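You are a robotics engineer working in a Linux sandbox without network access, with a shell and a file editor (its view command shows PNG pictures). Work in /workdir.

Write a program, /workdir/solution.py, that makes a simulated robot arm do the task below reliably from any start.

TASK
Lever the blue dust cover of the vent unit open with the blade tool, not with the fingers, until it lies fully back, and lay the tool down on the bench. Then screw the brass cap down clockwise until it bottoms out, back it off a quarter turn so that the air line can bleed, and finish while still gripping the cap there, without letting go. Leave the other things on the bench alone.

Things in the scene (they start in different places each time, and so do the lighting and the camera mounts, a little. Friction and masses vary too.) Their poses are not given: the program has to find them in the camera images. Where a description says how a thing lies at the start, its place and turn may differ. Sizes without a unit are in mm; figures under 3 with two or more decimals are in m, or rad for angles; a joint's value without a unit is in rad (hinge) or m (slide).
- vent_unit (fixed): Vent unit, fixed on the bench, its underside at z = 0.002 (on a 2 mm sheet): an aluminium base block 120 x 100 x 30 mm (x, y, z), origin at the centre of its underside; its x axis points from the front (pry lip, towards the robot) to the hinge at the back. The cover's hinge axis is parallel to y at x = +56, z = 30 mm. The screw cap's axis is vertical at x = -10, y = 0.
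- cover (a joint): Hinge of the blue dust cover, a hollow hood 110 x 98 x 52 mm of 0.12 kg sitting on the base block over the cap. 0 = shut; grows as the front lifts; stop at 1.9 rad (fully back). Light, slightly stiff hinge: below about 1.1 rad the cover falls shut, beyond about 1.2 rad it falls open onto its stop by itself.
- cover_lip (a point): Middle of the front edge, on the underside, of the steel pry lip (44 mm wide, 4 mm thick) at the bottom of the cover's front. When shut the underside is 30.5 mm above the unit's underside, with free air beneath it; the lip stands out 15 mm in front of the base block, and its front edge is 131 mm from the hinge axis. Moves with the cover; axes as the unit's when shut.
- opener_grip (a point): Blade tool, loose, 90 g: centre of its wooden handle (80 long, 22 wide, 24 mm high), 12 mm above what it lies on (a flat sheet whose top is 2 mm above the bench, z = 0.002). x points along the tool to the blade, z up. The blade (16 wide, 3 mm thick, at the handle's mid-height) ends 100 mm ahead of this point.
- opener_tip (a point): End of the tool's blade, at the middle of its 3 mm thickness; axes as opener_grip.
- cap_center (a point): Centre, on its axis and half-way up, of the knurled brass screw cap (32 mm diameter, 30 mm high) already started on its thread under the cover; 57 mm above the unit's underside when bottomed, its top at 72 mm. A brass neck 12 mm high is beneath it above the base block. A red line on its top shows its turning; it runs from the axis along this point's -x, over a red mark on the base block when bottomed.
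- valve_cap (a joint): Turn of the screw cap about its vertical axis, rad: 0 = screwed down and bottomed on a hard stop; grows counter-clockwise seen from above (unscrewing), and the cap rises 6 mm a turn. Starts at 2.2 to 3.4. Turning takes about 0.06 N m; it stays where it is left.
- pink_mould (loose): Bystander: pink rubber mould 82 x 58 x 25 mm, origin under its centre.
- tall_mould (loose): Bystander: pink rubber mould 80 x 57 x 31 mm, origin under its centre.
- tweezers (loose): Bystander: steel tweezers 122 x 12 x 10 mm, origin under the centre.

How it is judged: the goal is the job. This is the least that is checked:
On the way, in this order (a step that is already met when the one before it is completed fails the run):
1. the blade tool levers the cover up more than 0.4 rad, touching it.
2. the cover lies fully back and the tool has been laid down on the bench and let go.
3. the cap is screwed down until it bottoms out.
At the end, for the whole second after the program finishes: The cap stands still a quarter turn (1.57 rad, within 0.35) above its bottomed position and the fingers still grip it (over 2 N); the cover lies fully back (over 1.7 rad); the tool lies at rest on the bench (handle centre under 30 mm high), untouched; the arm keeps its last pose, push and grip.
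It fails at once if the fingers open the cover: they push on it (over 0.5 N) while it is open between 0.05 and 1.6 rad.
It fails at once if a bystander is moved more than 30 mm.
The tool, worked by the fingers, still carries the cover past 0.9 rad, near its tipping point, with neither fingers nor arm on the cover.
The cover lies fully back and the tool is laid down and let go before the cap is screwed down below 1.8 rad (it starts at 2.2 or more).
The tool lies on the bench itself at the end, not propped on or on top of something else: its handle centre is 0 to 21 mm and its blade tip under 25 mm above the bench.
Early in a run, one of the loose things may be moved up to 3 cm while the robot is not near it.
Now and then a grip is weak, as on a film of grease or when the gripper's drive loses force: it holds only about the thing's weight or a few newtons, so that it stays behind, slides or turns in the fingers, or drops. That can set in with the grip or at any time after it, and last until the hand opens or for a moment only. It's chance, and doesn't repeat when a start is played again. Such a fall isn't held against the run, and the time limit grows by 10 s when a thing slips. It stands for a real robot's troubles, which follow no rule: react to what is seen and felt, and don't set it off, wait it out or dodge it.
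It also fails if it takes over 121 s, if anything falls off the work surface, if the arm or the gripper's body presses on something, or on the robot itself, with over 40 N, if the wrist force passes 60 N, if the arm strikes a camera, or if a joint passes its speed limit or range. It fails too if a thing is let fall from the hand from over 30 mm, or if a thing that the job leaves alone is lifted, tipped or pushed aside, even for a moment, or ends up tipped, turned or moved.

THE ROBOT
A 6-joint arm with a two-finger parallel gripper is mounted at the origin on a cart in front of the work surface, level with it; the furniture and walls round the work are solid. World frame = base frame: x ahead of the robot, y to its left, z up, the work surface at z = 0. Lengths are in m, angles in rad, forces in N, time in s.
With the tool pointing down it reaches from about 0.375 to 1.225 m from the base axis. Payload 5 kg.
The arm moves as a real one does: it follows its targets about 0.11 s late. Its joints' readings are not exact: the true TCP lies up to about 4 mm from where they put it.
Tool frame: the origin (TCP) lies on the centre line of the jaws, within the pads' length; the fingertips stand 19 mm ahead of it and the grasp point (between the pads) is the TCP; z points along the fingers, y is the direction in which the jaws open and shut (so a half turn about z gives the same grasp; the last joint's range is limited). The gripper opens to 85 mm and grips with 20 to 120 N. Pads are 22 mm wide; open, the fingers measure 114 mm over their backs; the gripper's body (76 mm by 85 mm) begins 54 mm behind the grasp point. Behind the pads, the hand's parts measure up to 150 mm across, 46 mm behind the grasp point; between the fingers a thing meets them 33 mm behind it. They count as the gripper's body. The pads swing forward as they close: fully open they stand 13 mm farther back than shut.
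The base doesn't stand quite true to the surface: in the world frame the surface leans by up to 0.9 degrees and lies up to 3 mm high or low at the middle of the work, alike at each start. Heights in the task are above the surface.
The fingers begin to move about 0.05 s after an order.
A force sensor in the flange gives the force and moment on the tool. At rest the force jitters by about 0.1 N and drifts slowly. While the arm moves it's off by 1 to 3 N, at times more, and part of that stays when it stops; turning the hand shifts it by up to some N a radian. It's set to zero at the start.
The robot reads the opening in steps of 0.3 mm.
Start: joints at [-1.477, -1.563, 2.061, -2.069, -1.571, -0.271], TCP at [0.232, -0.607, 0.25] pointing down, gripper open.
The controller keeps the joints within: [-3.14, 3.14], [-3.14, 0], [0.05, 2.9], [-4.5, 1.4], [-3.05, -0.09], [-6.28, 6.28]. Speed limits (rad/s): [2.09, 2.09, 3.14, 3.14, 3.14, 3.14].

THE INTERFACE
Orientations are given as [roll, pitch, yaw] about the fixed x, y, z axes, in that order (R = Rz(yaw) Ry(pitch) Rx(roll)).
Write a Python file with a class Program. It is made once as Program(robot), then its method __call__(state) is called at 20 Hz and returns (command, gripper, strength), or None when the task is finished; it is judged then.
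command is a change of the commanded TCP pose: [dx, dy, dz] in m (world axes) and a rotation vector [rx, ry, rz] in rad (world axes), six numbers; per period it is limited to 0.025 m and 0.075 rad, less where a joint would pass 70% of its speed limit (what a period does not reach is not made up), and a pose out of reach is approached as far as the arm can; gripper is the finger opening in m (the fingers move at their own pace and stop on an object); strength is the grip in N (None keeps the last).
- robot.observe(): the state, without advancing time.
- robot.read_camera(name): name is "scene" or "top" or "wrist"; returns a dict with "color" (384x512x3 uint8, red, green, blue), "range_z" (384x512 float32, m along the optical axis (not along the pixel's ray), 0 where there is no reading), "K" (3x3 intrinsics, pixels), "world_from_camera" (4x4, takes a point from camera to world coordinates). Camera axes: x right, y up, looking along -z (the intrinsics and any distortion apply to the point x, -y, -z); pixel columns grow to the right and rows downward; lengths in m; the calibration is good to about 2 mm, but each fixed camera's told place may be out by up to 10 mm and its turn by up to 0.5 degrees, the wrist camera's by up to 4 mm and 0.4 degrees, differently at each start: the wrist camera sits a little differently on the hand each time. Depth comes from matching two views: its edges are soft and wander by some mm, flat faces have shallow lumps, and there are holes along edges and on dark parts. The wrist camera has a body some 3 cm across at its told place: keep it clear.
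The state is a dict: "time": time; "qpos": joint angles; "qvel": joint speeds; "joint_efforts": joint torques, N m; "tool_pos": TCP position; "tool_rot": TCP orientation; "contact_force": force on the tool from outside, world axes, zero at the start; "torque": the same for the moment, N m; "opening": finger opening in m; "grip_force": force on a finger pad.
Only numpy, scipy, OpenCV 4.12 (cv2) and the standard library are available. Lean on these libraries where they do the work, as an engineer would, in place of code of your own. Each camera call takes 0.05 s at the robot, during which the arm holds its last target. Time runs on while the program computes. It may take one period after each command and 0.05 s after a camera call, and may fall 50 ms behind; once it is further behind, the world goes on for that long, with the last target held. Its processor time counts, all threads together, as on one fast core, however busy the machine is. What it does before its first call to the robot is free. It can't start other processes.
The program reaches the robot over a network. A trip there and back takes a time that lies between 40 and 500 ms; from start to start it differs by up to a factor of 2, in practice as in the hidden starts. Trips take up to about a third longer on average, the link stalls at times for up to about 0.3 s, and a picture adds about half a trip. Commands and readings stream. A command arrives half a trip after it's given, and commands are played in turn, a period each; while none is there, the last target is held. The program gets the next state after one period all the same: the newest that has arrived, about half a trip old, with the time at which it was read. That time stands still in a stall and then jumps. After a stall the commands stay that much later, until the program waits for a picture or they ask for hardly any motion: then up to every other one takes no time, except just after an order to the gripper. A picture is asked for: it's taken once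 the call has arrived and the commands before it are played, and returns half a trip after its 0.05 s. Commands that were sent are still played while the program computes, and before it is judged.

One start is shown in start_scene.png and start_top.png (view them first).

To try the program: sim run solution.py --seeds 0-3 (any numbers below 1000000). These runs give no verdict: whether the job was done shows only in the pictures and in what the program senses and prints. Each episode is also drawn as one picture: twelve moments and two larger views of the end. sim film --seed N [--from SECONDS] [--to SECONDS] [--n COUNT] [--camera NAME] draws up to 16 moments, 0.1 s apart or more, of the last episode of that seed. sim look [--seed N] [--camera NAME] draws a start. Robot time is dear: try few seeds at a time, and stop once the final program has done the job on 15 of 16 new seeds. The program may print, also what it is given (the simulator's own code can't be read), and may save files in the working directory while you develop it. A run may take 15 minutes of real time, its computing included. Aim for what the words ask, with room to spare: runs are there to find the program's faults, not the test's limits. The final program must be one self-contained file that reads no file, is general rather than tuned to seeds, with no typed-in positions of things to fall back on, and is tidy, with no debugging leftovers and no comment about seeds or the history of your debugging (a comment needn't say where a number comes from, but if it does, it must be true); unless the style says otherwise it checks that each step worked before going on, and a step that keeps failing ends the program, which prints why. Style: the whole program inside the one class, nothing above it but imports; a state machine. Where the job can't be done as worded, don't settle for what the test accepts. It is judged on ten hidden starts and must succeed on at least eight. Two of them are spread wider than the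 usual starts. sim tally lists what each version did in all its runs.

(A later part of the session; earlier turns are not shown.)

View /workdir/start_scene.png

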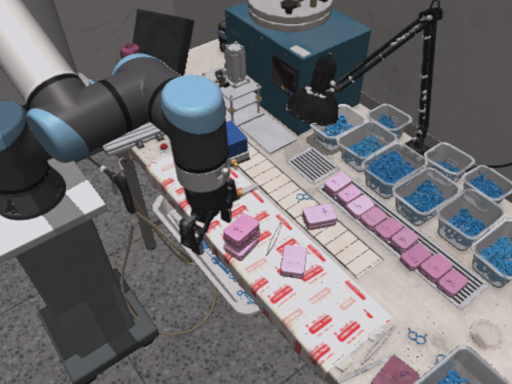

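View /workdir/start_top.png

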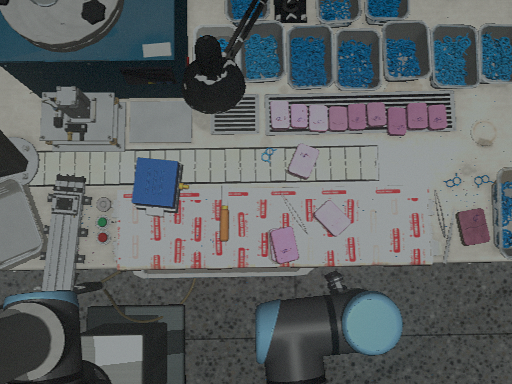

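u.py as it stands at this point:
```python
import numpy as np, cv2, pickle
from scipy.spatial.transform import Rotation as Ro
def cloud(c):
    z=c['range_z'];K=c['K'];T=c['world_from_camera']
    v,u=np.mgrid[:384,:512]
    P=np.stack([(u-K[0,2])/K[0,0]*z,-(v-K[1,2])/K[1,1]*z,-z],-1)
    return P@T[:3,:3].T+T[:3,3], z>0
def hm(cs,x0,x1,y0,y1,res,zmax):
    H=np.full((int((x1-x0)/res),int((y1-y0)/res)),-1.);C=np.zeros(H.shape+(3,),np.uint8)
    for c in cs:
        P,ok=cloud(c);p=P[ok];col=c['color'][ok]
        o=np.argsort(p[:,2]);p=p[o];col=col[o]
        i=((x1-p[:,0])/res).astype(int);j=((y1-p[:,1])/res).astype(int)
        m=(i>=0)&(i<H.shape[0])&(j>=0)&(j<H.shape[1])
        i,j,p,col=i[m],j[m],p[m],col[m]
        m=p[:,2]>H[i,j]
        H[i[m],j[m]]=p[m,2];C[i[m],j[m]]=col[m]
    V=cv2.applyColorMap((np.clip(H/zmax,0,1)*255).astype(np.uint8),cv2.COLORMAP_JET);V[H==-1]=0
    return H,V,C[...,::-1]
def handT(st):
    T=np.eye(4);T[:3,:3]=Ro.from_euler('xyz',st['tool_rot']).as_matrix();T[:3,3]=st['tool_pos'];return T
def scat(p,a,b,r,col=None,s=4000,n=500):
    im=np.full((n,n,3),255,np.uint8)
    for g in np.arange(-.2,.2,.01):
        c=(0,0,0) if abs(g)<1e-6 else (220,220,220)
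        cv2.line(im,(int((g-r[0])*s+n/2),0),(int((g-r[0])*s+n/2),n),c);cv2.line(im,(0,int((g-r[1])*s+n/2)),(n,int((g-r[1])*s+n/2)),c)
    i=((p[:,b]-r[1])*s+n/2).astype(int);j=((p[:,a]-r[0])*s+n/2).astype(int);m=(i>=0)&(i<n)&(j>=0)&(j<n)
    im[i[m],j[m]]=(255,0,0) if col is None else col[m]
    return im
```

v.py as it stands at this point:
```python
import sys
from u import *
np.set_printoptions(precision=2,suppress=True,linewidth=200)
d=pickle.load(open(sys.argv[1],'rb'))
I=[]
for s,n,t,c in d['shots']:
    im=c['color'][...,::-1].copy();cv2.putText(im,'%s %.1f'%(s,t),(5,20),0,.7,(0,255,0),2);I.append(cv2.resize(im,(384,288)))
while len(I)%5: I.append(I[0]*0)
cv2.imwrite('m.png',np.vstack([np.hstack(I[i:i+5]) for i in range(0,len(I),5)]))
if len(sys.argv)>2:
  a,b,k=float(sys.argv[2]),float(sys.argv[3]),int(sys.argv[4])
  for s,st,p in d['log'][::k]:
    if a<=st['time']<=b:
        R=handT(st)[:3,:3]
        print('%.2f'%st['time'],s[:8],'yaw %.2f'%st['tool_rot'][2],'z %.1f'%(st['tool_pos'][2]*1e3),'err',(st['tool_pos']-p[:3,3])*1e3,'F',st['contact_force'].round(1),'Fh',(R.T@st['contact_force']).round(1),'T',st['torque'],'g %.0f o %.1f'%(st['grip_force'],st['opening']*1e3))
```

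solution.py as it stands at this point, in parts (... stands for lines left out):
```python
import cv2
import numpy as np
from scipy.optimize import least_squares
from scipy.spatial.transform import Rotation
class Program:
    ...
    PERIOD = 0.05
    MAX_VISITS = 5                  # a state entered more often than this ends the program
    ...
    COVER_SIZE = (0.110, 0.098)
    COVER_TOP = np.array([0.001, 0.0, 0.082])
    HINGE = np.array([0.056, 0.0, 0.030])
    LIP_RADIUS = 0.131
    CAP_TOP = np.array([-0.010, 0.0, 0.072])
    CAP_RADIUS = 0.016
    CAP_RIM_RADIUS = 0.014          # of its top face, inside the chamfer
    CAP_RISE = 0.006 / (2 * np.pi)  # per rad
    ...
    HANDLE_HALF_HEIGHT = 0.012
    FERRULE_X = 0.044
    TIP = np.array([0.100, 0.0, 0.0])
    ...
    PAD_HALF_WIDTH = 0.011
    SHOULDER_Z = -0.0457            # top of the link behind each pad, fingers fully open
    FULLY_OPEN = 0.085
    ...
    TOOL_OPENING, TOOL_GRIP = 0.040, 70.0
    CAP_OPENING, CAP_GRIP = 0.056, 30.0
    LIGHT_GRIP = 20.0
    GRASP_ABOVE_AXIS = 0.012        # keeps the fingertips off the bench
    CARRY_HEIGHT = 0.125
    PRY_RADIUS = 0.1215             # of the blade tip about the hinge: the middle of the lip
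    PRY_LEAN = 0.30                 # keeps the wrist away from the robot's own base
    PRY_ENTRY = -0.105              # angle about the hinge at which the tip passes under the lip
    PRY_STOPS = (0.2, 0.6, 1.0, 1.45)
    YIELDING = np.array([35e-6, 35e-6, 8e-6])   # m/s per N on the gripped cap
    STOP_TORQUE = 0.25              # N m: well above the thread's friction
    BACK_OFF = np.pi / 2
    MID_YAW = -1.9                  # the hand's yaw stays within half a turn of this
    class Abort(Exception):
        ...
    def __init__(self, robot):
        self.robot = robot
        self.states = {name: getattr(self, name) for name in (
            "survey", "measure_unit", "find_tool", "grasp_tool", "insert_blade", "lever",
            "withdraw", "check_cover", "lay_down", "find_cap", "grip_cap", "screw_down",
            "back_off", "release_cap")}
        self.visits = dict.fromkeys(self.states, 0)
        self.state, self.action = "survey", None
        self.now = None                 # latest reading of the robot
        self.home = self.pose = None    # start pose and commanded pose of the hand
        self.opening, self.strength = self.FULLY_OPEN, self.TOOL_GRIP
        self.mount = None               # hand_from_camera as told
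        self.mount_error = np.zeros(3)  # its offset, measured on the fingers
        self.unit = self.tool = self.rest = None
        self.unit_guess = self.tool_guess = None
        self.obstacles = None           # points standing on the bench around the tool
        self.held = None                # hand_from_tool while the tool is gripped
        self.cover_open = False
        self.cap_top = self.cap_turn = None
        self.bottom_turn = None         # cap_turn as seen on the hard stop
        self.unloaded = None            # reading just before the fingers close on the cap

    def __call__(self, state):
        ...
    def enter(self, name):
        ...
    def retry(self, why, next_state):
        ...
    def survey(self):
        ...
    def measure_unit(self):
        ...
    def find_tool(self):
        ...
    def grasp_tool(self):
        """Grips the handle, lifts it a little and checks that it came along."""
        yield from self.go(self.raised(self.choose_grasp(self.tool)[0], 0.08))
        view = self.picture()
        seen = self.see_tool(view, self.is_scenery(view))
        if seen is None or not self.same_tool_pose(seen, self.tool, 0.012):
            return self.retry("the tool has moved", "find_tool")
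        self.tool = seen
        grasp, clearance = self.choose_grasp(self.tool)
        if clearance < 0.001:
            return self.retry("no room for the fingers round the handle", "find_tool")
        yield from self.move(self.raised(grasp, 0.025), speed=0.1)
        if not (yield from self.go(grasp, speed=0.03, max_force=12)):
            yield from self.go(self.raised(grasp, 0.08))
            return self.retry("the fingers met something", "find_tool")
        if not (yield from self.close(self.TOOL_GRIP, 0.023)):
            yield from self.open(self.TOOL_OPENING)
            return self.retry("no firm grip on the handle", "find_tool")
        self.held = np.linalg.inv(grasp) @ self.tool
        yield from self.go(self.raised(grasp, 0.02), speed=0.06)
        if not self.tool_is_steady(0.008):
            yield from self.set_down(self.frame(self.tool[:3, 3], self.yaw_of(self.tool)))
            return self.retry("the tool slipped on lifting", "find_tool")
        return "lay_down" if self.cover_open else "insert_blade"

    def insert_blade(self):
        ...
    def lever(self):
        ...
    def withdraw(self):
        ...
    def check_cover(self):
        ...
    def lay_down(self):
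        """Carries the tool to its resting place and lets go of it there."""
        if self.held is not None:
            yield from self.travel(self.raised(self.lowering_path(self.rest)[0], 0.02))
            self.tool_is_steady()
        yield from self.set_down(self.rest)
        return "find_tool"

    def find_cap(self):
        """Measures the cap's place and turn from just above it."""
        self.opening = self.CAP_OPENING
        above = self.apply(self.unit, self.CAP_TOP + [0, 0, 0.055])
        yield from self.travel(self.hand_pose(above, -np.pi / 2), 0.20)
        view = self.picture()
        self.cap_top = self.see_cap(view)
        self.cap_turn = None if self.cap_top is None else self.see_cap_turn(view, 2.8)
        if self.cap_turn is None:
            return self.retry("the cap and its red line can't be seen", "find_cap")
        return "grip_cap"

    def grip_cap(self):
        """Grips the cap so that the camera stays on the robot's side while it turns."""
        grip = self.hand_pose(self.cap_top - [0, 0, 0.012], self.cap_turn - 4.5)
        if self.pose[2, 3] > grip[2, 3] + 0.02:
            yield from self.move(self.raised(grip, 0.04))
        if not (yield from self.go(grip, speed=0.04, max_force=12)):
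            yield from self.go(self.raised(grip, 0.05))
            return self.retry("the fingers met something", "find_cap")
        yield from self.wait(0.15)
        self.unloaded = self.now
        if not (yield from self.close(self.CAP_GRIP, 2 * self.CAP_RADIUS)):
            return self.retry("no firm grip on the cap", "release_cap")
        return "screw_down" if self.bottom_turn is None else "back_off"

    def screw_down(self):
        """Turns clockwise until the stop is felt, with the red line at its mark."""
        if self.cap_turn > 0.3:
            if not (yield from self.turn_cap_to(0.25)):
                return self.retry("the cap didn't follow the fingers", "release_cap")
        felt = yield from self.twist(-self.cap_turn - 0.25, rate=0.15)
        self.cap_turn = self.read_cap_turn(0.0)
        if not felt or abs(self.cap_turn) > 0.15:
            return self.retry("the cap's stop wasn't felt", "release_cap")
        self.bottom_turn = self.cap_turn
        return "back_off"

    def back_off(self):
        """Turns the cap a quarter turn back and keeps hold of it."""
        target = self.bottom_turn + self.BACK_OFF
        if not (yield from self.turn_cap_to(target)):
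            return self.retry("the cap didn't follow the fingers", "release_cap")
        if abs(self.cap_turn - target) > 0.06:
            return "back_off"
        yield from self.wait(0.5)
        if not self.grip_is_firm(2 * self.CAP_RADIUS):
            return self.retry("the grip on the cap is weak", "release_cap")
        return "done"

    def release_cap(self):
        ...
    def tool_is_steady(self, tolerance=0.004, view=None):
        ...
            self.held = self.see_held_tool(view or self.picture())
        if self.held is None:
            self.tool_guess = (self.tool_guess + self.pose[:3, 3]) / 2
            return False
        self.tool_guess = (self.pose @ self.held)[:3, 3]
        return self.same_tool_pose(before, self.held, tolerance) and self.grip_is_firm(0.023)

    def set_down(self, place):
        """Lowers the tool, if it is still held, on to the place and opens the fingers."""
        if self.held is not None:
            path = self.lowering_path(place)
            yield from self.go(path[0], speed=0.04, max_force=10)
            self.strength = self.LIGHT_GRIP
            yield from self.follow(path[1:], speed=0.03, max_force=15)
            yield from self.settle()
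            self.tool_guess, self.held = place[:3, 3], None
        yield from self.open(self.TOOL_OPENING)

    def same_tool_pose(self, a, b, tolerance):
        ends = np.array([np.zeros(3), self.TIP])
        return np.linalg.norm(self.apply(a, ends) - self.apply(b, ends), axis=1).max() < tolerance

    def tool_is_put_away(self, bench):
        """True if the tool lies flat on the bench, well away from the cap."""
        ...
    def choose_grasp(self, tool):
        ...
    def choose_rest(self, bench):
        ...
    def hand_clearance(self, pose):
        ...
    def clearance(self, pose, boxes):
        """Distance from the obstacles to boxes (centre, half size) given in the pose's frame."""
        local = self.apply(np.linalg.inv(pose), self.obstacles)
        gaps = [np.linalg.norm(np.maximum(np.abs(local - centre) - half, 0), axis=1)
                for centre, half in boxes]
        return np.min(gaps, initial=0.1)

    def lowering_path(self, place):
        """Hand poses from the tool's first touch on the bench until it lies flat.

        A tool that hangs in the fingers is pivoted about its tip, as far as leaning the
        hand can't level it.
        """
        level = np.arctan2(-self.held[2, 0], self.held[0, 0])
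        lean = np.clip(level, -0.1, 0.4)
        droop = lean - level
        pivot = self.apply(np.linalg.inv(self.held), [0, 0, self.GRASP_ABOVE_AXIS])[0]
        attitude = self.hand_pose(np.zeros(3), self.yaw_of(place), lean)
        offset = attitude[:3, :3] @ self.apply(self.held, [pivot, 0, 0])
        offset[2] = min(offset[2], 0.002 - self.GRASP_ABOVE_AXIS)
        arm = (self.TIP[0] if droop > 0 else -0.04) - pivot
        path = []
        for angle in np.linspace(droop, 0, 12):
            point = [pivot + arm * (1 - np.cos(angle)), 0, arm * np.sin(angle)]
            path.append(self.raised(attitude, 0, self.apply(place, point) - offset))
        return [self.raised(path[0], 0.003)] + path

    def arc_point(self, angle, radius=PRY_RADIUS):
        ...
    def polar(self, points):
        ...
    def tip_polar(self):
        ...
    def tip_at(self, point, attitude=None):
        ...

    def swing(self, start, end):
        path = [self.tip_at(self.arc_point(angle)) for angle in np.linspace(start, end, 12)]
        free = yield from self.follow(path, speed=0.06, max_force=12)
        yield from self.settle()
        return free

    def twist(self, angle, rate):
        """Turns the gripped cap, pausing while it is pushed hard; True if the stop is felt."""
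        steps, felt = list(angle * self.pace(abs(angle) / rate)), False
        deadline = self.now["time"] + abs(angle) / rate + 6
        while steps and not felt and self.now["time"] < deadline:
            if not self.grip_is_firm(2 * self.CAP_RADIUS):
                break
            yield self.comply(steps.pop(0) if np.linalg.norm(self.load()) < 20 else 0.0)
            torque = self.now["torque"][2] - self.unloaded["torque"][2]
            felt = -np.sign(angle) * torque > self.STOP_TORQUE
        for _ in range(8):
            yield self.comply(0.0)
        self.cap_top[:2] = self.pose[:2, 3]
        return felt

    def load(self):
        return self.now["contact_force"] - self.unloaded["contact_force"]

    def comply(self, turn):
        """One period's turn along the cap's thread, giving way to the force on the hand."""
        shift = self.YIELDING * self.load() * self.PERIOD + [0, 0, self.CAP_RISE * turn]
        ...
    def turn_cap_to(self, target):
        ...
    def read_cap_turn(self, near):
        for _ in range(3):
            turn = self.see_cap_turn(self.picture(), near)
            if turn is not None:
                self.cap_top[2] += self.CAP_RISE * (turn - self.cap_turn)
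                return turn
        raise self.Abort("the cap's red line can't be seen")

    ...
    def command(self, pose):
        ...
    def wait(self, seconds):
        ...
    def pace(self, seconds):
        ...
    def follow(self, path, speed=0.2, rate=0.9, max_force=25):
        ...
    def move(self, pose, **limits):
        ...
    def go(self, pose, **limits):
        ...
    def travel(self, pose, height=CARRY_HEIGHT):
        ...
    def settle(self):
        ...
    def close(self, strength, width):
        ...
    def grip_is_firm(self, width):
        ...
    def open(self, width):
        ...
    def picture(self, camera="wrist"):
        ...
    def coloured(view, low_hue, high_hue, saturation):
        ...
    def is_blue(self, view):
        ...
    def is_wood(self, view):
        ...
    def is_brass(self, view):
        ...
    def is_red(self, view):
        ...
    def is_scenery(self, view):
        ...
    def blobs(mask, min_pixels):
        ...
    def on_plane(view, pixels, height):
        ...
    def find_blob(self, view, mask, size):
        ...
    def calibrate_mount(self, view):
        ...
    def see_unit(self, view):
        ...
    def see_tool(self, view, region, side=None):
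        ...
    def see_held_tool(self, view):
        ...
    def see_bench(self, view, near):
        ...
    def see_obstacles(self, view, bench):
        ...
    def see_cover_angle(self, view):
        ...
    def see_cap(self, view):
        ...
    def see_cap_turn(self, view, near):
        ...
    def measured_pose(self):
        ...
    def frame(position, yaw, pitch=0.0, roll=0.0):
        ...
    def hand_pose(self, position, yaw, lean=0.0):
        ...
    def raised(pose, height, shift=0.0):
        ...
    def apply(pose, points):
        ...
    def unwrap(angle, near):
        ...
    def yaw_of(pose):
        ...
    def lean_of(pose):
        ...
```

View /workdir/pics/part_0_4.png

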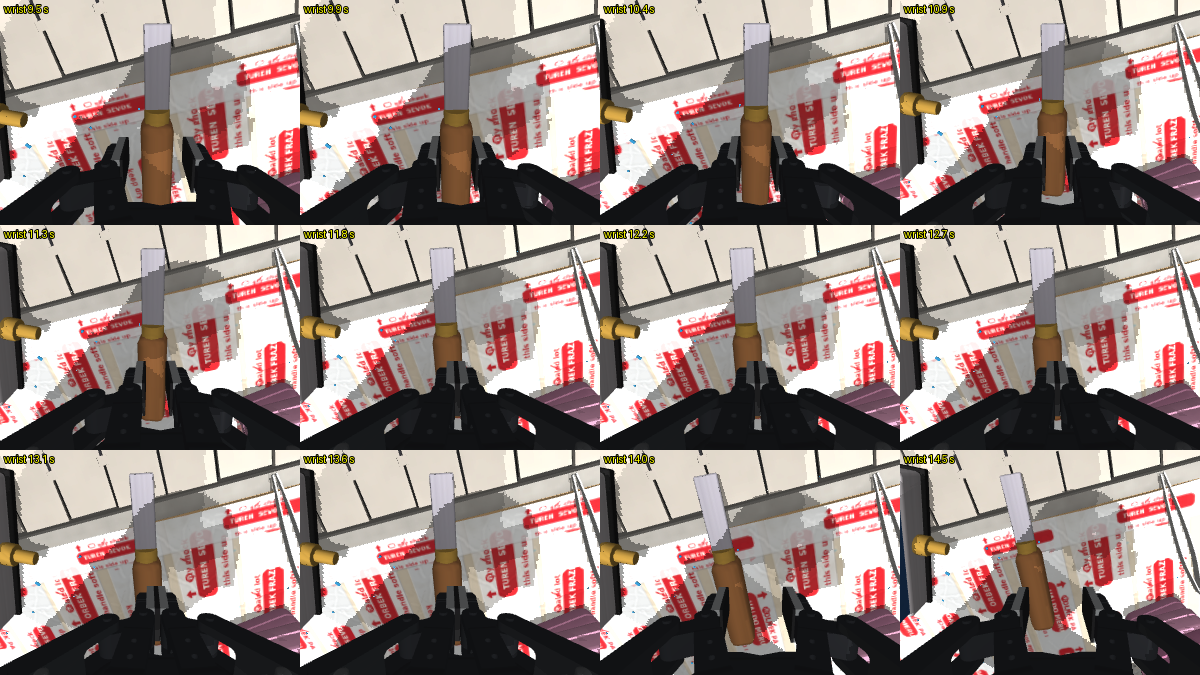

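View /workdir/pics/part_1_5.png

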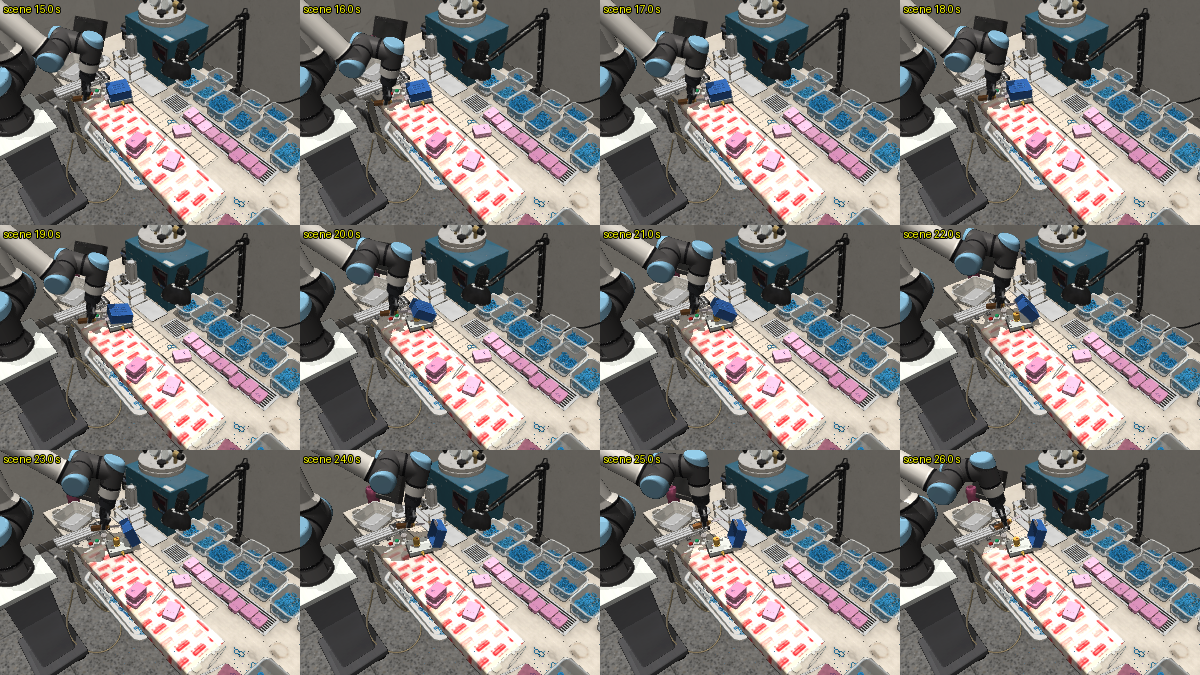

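```bash
cd /workdir; cat > ed.py <<'E'
s=open('solution.py').read()
def rep(a,b):
    global s
    assert s.count(a)==1,a
    s=s.replace(a,b)
def between(a,b,new):
    global s
    i=s.index(a);j=s.index(b,i);s=s[:i]+new+s[j:]
def save(): open('solution.py','w').write(s)
E
python3 - <<'E'
from ed import *
between("        yield from self.go(self.raised(grasp, 0.02), speed=0.06)","        return \"lay_down\" if self.cover_open else \"insert",'''        yield from self.go(self.raised(grasp, 0.011), speed=0.04)
        if not self.tool_is_steady(0.006):
            if self.held is not None:
                yield from self.go(grasp, speed=0.03, max_force=10)
            self.held, self.tool_guess = None, self.tool[:3, 3]
            yield from self.open(self.TOOL_OPENING)
            return self.retry("the tool slipped on lifting", "find_tool")
''')
between('''        """Carries the tool to its resting''',"    def find_cap",'''        """Carries the tool, if it is still held, to its resting place and lets go of it."""
        if self.held is not None:
            yield from self.travel(self.raised(self.lowering_path()[0], 0.02))
            self.tool_is_steady()
        if self.held is not None:
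            touch, *pivoting = self.lowering_path()
            yield from self.go(touch, speed=0.04, max_force=10)
            if self.now["opening"] > 0.015:
                self.strength = self.LIGHT_GRIP
                yield from self.follow(pivoting, speed=0.03, max_force=15)
                yield from self.settle()
            self.held, self.tool_guess = None, self.rest[:3, 3]
        yield from self.open(self.TOOL_OPENING)
        return "find_tool"

''')
between("    def set_down","    def same_tool_pose","")
rep("def lowering_path(self, place):","def lowering_path(self):")
rep("self.yaw_of(place), lean)","self.yaw_of(self.rest), lean)")
rep("self.apply(place, point)","self.apply(self.rest, point)")
between("    def twist","        for _ in range(8):",'''    def twist(self, angle, rate):
        """Turns the gripped cap, pausing while it is pushed hard; True if the stop is felt.

        The torque reading drifts as the hand turns, so the stop is told by a sharp rise.
        """
        steps, torques, felt = list(angle * self.pace(abs(angle) / rate)), [], False
        deadline = self.now["time"] + abs(angle) / rate + 6
        for _ in range(10):     # the readings lag behind the last step
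            steps.append(0.0)
        while steps and not felt and self.now["time"] < deadline:
            if not self.grip_is_firm(2 * self.CAP_RADIUS):
                break
            yield self.comply(steps.pop(0) if np.linalg.norm(self.load()) < 20 else 0.0)
            torques.append(self.now["torque"][2])
            felt = angle < 0 and torques[-1] - min(torques[-12:]) > self.STOP_TORQUE
''')
rep('''        steps, torques, felt = list(angle * self.pace(abs(angle) / rate)), [], False
''','''        steps = list(angle * self.pace(abs(angle) / rate)) + [0.0] * 8
        torques, felt = [], False
''')
rep('''        for _ in range(10):     # the readings lag behind the last step
            steps.append(0.0)
''','')
rep('''        for _ in range(8):
            yield self.comply(0.0)
''','''        yield from self.wait(0.2)
''')
rep('''        return self.now["contact_force"] - self.unloaded["contact_force"]''','''        return self.now["contact_force"] - self.unloaded''')
rep("self.unloaded = self.now\n",'self.unloaded = self.now["contact_force"]\n')
rep("# reading just before","# force reading before")
rep("self.turn_cap_to(0.25)","self.turn_cap_to(0.2)")
rep("rate=0.15)","rate=0.12)")
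between("        if not (yield from self.turn_cap_to(target)):","        yield from self.wait(0.5)",'''        for _ in range(3):
            if not (yield from self.turn_cap_to(target)):
                return self.retry("the cap didn't follow the fingers", "release_cap")
            if abs(self.cap_turn - target) < 0.03:
                break
''')
save()
E
cat > inj.py <<'E'

P0=Program
class Program(P0):
    """forces one drop; which one depends on the unit position so parallel runs differ"""
    def __init__(s,r):
        super().__init__(r); s.t0=None; s.fired=None
        import glob
        for i in range(20):
            try: os.mkdir('/workdir/d/lock%d'%i); break
            except FileExistsError: pass
        s.plan=eval(open('/workdir/plan.txt').read())[i]; print('PLAN',s.plan)
    def __call__(s,st):
        r=super().__call__(st)
        state,delay,kind=s.plan
        if s.state==state and s.t0 is None: s.t0=st['time']
        if r is not None and s.t0 is not None and st['time']>s.t0+delay:
            if s.fired is None: s.fired=st['time']; print('FIRE',st['time'])
            if st['time']<s.fired+kind[1]: return r[0],kind[0],20
        return r
E
echo "[('insert_blade',1.5,(.035,.5)),('lever',2.0,(.035,.5)),('lever',4.2,(.035,.5)),('check_cover',1.2,(.035,.5))]" > plan.txt
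rm -rf d/lock*; python3 mk.py inj.py; sim run dbg.py --seeds 6-9 | grep -v see_held_tool.*6[89],
```

```text
seed 6: ran (74.87 s)
  peaks (forces smoothed over 0.04 s; joint_speed as a share of its limit): {'wrist_N': 19.49, 'joint_speed': 0.37}
  printed:
    PLAN ('insert_blade', 1.5, (0.035, 0.5))
    0.0 survey 
    0.2 measure_unit 
       3.5 calibrate_mount [-0.0005  0.0018 -0.0035]
       3.5 see_unit (array([ 0.5191, -0.2476, -0.003 ]), np.float64(-0.158))
    3.5 find_tool 
    5.9 grasp_tool (array([ 0.4503, -0.3997,  0.0101]), np.float64(-0.22), np.float64(-0.002), np.float64(0.0416), array([ 0.4503, -0.3997,  0.0101]))
    11.8 insert_blade 
    FIRE 13.35
    15.8 s, insert_blade: the tool slipped on the way
    15.8 lay_down 
    16.4 find_tool 
    18.3 find_tool 
    20.0 grasp_tool (array([ 0.4102, -0.4161,  0.0083]), np.float64(-0.23), np.float64(0.005), np.float64(0.016), array([ 0.4503, -0.3997,  0.0101]))
    26.1 insert_blade 
    33.1 lever 
    40.4 check_cover 
       42.6 see_cover_angle 1.924
    42.6 lay_down 
    48.7 find_tool 
    50.7 find_cap (array([ 0.4491, -0.398 ,  0.0081]), np.float64(-0.22), np.float64(0.008), np.float64(0.0423), array([ 0.4503, -0.3997,  0.0101]))
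       55.0 see_cap (array([ 0.5094, -0.2465,  0.072 ]), array([-0.0098, -0.0004,  0.075 ]))
       55.0 see_cap_turn 3.02
    55.0 grip_cap 
    58.4 screw_down 
       64.0 see_cap_turn 0.207
       67.0 see_cap_turn -0.021
    67.0 back_off 
       70.9 see_cap_turn 1.509
       72.3 see_cap_turn 1.552
    Done: cover open, tool laid down, cap held a quarter turn above its stop.
    /workdir/d/r_2189567.pkl
seed 7: ran (83.18 s)
  peaks (forces smoothed over 0.04 s; joint_speed as a share of its limit): {'wrist_N': 15.08, 'joint_speed': 0.38}
  printed:
    PLAN ('lever', 4.2, (0.035, 0.5))
    0.0 survey 
    0.2 measure_unit 
       3.3 calibrate_mount [-0.0003 -0.0006 -0.002 ]
       3.3 see_unit (array([ 0.5068, -0.21  , -0.0033]), np.float64(-0.408))
    3.3 find_tool 
    5.4 grasp_tool (array([ 0.4311, -0.3423,  0.0098]), np.float64(0.12), np.float64(0.007), np.float64(0.0186), array([ 0.4347, -0.3721,  0.01  ]))
    10.7 insert_blade 
    17.4 lever 
    FIRE 21.6917
       22.2 see_held_tool None
    22.2 s, lever: the tool slipped
    22.2 withdraw 
    22.2 lay_down 
    23.2 find_tool 
    24.4 grasp_tool (array([ 0.3815, -0.1632,  0.015 ]), np.float64(-0.36), np.float64(-0.162), np.float64(0.026), array([ 0.4347, -0.3721,  0.01  ]))
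       29.9 see_held_tool (array([ 0.1189, -0.    , -0.0117]), 0.213, 22, 0.0215)
    31.5 s, grasp_tool: the tool slipped on lifting
    31.5 find_tool 
    33.4 grasp_tool (array([ 0.3815, -0.1632,  0.0152]), np.float64(-0.37), np.float64(-0.167), np.float64(0.0437), array([ 0.4347, -0.3721,  0.01  ]))
    38.9 insert_blade 
    43.3 lever 
    50.1 check_cover 
       52.0 see_cover_angle 1.924
    52.0 lay_down 
    57.5 find_tool 
    59.3 find_cap (array([ 0.4334, -0.3719,  0.01  ]), np.float64(0.13), np.float64(-0.0), np.float64(0.048), array([ 0.4347, -0.3721,  0.01  ]))
       63.5 see_cap (array([ 0.4979, -0.206 ,  0.0717]), array([-0.0098,  0.0002,  0.075 ]))
       63.5 see_cap_turn 3.153
    63.5 grip_cap 
    66.9 screw_down 
       72.7 see_cap_turn 0.204
       75.6 see_cap_turn -0.027
    75.6 back_off 
       79.4 see_cap_turn 1.506
       80.8 see_cap_turn 1.54
    Done: cover open, tool laid down, cap held a quarter turn above its stop.
    /workdir/d/r_2189755.pkl
seed 8: ran (76.92 s)
  peaks (forces smoothed over 0.04 s; joint_speed as a share of its limit): {'wrist_N': 15.02, 'joint_speed': 0.38}
  printed:
    PLAN ('lever', 2.0, (0.035, 0.5))
    0.0 survey 
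    0.2 measure_unit 
       3.6 calibrate_mount [-0.0011 -0.0008 -0.002 ]
       3.6 see_unit (array([ 0.5202, -0.1919, -0.0025]), np.float64(-0.016))
    3.6 find_tool 
    6.4 grasp_tool (array([ 0.4692, -0.4114,  0.0112]), np.float64(-0.17), np.float64(0.005), np.float64(0.0599), array([ 0.4743, -0.3818,  0.0111]))
    12.6 insert_blade 
    19.8 lever 
    FIRE 21.8583
    23.1 s, lever: the tool slipped
    23.1 withdraw 
    23.1 lay_down 
    23.7 find_tool 
    25.1 grasp_tool (array([ 0.3488, -0.1952,  0.0096]), np.float64(0.2), np.float64(0.001), np.float64(0.03), array([ 0.4743, -0.3818,  0.0111]))
    31.2 insert_blade 
    35.8 lever 
    43.2 check_cover 
       45.4 see_cover_angle 1.918
    45.4 lay_down 
    51.2 find_tool 
    53.0 find_cap (array([ 0.4731, -0.3816,  0.011 ]), np.float64(-0.16), np.float64(0.007), np.float64(0.0694), array([ 0.4743, -0.3818,  0.0111]))
       57.4 see_cap (array([ 0.5099, -0.1917,  0.0713]), array([-0.0104,  0.0001,  0.0738]))
       57.4 see_cap_turn 2.336
    57.4 grip_cap 
    61.4 screw_down 
       65.9 see_cap_turn 0.191
       68.9 see_cap_turn -0.02
    68.9 back_off 
       72.9 see_cap_turn 1.504
       74.3 see_cap_turn 1.551
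    Done: cover open, tool laid down, cap held a quarter turn above its stop.
    /workdir/d/r_2189618.pkl
seed 9: ran (24.74 s, 0.05 s of it while the program computed)
  peaks (forces smoothed over 0.04 s; joint_speed as a share of its limit): {'wrist_N': 1.3, 'joint_speed': 0.28}
  printed:
    PLAN ('check_cover', 1.2, (0.035, 0.5))
    0.0 survey 
    0.2 measure_unit 
       3.2 calibrate_mount [-0.0006  0.0021 -0.0019]
       3.2 see_unit (array([ 0.5   , -0.259 , -0.0034]), np.float64(-0.083))
    3.2 find_tool 
    5.5 grasp_tool (array([ 0.4962, -0.3611,  0.0092]), np.float64(0.25), np.float64(-0.001), np.float64(0.0), array([ 0.5075, -0.4047,  0.0088]))
    7.0 s, grasp_tool: no room for the fingers round the handle
    7.0 find_tool 
    8.9 grasp_tool (array([ 0.4963, -0.3606,  0.0091]), np.float64(0.27), np.float64(0.001), np.float64(0.0), array([ 0.5075, -0.4047,  0.0088]))
    10.4 s, grasp_tool: no room for the fingers round the handle
    10.4 find_tool 
    12.3 grasp_tool (array([ 0.4963, -0.3605,  0.0092]), np.float64(0.26), np.float64(0.002), np.float64(0.0), array([ 0.5075, -0.4047,  0.0088]))
    13.8 s, grasp_tool: no room for the fingers round the handle
    13.8 find_tool 
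    15.7 grasp_tool (array([ 0.4963, -0.3606,  0.0092]), np.float64(0.26), np.float64(-0.004), np.float64(0.0), array([ 0.5075, -0.4047,  0.0088]))
    17.3 s, grasp_tool: no room for the fingers round the handle
    17.3 find_tool 
    19.2 grasp_tool (array([ 0.4963, -0.3606,  0.0091]), np.float64(0.26), np.float64(-0.005), np.float64(0.0), array([ 0.5075, -0.4047,  0.0088]))
    20.8 s, grasp_tool: no room for the fingers round the handle
    20.8 find_tool 
    22.8 grasp_tool (array([ 0.4962, -0.3608,  0.0092]), np.float64(0.26), np.float64(-0.001), np.float64(0.0), array([ 0.5075, -0.4047,  0.0088]))
    Stopped in state grasp_tool: still no success after 5 tries
    /workdir/d/r_2188990.pkl
seed 6 drawn, picture: /workdir/pics/film_12_6.png
seed 7 drawn, picture: /workdir/pics/film_12_7.png
seed 8 drawn, picture: /workdir/pics/film_12_8.png
seed 9 drawn, picture: /workdir/pics/film_12_9.png
4 run
```

```bash
cd /workdir; cat > a.py <<'E'
from u import *
from solution import Program
np.set_printoptions(precision=4,suppress=True)
class R:
    def read_camera(s,n): return s.c
d=pickle.load(open('d/r_2188990.pkl','rb'));r=R();p=Program(r);p.__dict__.update(d['v'])
Q=p.apply(np.linalg.inv(p.tool),p.obstacles);Q[:,2]*=-1
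a=np.hstack([scat(Q,1,0,(0,.03),s=2000,n=768),scat(Q,1,2,(0,-.03),s=2000,n=768)]);a=cv2.erode(a,np.ones((2,2)))
b=np.hstack([d['shots'][i][3]['color'][...,::-1] for i in (0,4,5)])
d=pickle.load(open('d/r_2189755.pkl','rb'))
c=np.hstack([s[3]['color'][...,::-1] for s in d['shots'] if 24<s[2]<30.5][:3])
cv2.imwrite('m2.png',np.vstack([a,b,c]))
E
python3 a.py; python3 v.py d/r_2189755.pkl 27 32 3 | cut -c1-170
```

View /workdir/m2.png

```text
27.06 grasp_to yaw -0.37 z 57.9 err [-0.03  0.22 10.01] F [-1.8  1.2 -0.1] Fh [-2.1 -0.5  0.4] T [-0.07 -0.24  0.03] g 0 o 40.0
27.21 grasp_to yaw -0.37 z 50.4 err [-0.11  0.14  5.5 ] F [-1.4  1.2  0. ] Fh [-1.7 -0.6  0.2] T [-0.08 -0.25  0.03] g 0 o 40.0
27.36 grasp_to yaw -0.37 z 48.5 err [-0.04  0.04  8.57] F [-2.4  1.3  0.3] Fh [-2.8 -0.4  0.2] T [-0.08 -0.23  0.03] g 0 o 40.0
27.50 grasp_to yaw -0.37 z 46.6 err [ 0.03 -0.01 11.94] F [-2.4  2.   0.4] Fh [-3. -1.  0.] T [-0.07 -0.23  0.03] g 0 o 40.0
27.63 grasp_to yaw -0.37 z 43.3 err [ 0.03 -0.02 13.92] F [-1.7  2.1  0.4] Fh [-2.3 -1.3 -0. ] T [-0.08 -0.23  0.03] g 0 o 40.0
27.79 grasp_to yaw -0.37 z 38.0 err [ 0.02 -0.01 12.34] F [-2.1  1.   0.7] Fh [-2.4 -0.2 -0.3] T [-0.08 -0.23  0.03] g 0 o 40.0
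27.95 grasp_to yaw -0.37 z 32.4 err [ 0.01 -0.    8.38] F [-1.6  0.7 -0.3] Fh [-1.7 -0.   0.5] T [-0.07 -0.24  0.03] g 0 o 40.0
28.08 grasp_to yaw -0.37 z 28.2 err [-0.02  0.02  4.31] F [-2.7  1.4  0.1] Fh [-3.  -0.3  0.3] T [-0.08 -0.23  0.02] g 0 o 40.0
28.23 grasp_to yaw -0.37 z 25.4 err [-0.02  0.01  1.47] F [-2.4  2.3  0.2] Fh [-3.1 -1.2  0.3] T [-0.07 -0.23  0.03] g 0 o 40.0
28.41 grasp_to yaw -0.37 z 24.0 err [-0.03  0.02  0.08] F [-2.1  1.6  0.6] Fh [-2.6 -0.8 -0.2] T [-0.07 -0.24  0.03] g 0 o 40.0
28.53 grasp_to yaw -0.37 z 23.9 err [-0.01  0.02  0.  ] F [-2.   1.3  0.5] Fh [-2.4 -0.5 -0.1] T [-0.07 -0.23  0.02] g 0 o 40.0
28.68 grasp_to yaw -0.37 z 23.9 err [ 0.    0.01 -0.  ] F [-1.9  1.7  0.5] Fh [-2.4 -0.9 -0.1] T [-0.07 -0.23  0.03] g 0 o 32.9
28.85 grasp_to yaw -0.37 z 24.1 err [ 0.18 -0.2   0.16] F [-2.4  2.2  4.8] Fh [-3.7 -1.2 -4.3] T [ 0.01 -0.02  0.03] g 69 o 20.4
29.01 grasp_to yaw -0.37 z 24.1 err [ 0.18 -0.2  -0.02] F [-2.1  1.4  4. ] Fh [-3.  -0.5 -3.6] T [-0.1  -0.13  0.06] g 69 o 20.4
29.14 grasp_to yaw -0.37 z 24.0 err [ 0.07 -0.08 -2.83] F [-1.8  1.7  1.3] Fh [-2.5 -0.9 -0.9] T [-0.13 -0.25  0.04] g 24 o 21.5
29.31 grasp_to yaw -0.37 z 24.0 err [ 0.05 -0.06 -8.02] F [-1.5  1.7  0.2] Fh [-2.1 -1.1  0.1] T [-0.11 -0.26  0.03] g 24 o 21.5
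29.45 grasp_to yaw -0.37 z 25.2 err [-0.07  0.07 -9.54] F [-1.7  2.4 -0.6] Fh [-2.3 -1.6  0.9] T [-0.07 -0.24  0.03] g 23 o 21.5
29.61 grasp_to yaw -0.37 z 29.6 err [-0.07  0.07 -5.33] F [-2.7  2.  -0.5] Fh [-3.1 -0.9  0.9] T [-0.07 -0.22  0.03] g 23 o 21.5
29.75 grasp_to yaw -0.37 z 33.4 err [ 0.01  0.01 -1.53] F [-2.1  1.6 -1.3] Fh [-2.4 -0.8  1.6] T [-0.08 -0.22  0.03] g 22 o 21.5
30.28 grasp_to yaw -0.37 z 34.9 err [-0.03  0.05  0.48] F [-2.1  2.  -1. ] Fh [-2.5 -1.1  1.4] T [-0.08 -0.23  0.03] g 22 o 21.5
30.40 grasp_to yaw -0.37 z 34.9 err [-0.03  0.04  3.21] F [-2.1  1.4 -1.1] Fh [-2.3 -0.6  1.5] T [-0.08 -0.24  0.03] g 22 o 21.5
30.57 grasp_to yaw -0.37 z 34.7 err [-0.01  0.02  7.56] F [-2.3  1.5 -0.7] Fh [-2.5 -0.6  1.1] T [-0.08 -0.23  0.03] g 23 o 21.5
30.73 grasp_to yaw -0.37 z 32.7 err [ 0.02 -0.01  8.3 ] F [-2.8  2.   0.1] Fh [-3.3 -0.8  0.4] T [-0.07 -0.21  0.04] g 23 o 21.5
30.88 grasp_to yaw -0.37 z 29.0 err [0.   0.   5.06] F [-1.6  1.   0.1] Fh [-1.9 -0.4  0.2] T [-0.1  -0.26  0.03] g 23 o 21.5
31.02 grasp_to yaw -0.37 z 25.6 err [ 0.01 -0.01  1.74] F [-1.6  1.4  2.2] Fh [-2.3 -0.7 -1.9] T [ 0.08 -0.19  0.01] g 24 o 21.5
31.16 grasp_to yaw -0.37 z 24.2 err [ 0.07 -0.05  0.29] F [-1.6  2.4  2.8] Fh [-2.8 -1.6 -2.4] T [ 0.12 -0.21 -0.  ] g 25 o 21.5
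31.33 grasp_to yaw -0.37 z 24.0 err [ 0.08 -0.05  0.07] F [-1.5  2.   3. ] Fh [-2.6 -1.3 -2.7] T [ 0.14 -0.2   0.  ] g 25 o 21.5
31.48 grasp_to yaw -0.37 z 23.9 err [ 0.01 -0.    0.01] F [-1.7  1.9  0.3] Fh [-2.3 -1.1  0.1] T [-0.06 -0.22  0.03] g 0 o 34.8
31.63 find_too yaw -0.37 z 23.9 err [ 0.01  0.   -7.11] F [-2.   1.4  0.6] Fh [-2.4 -0.6 -0.2] T [-0.08 -0.24  0.03] g 0 o 40.0
31.78 find_too yaw -0.37 z 23.9 err [  0.     0.01 -28.43] F [-1.9  1.5  0.3] Fh [-2.4 -0.7  0. ] T [-0.08 -0.24  0.03] g 0 o 40.0
31.92 find_too yaw -0.37 z 26.1 err [ -0.11   0.11 -60.2 ] F [-2.2  1.6 -0.7] Fh [-2.5 -0.7  1.1] T [-0.09 -0.24  0.02] g 0 o 40.0
```

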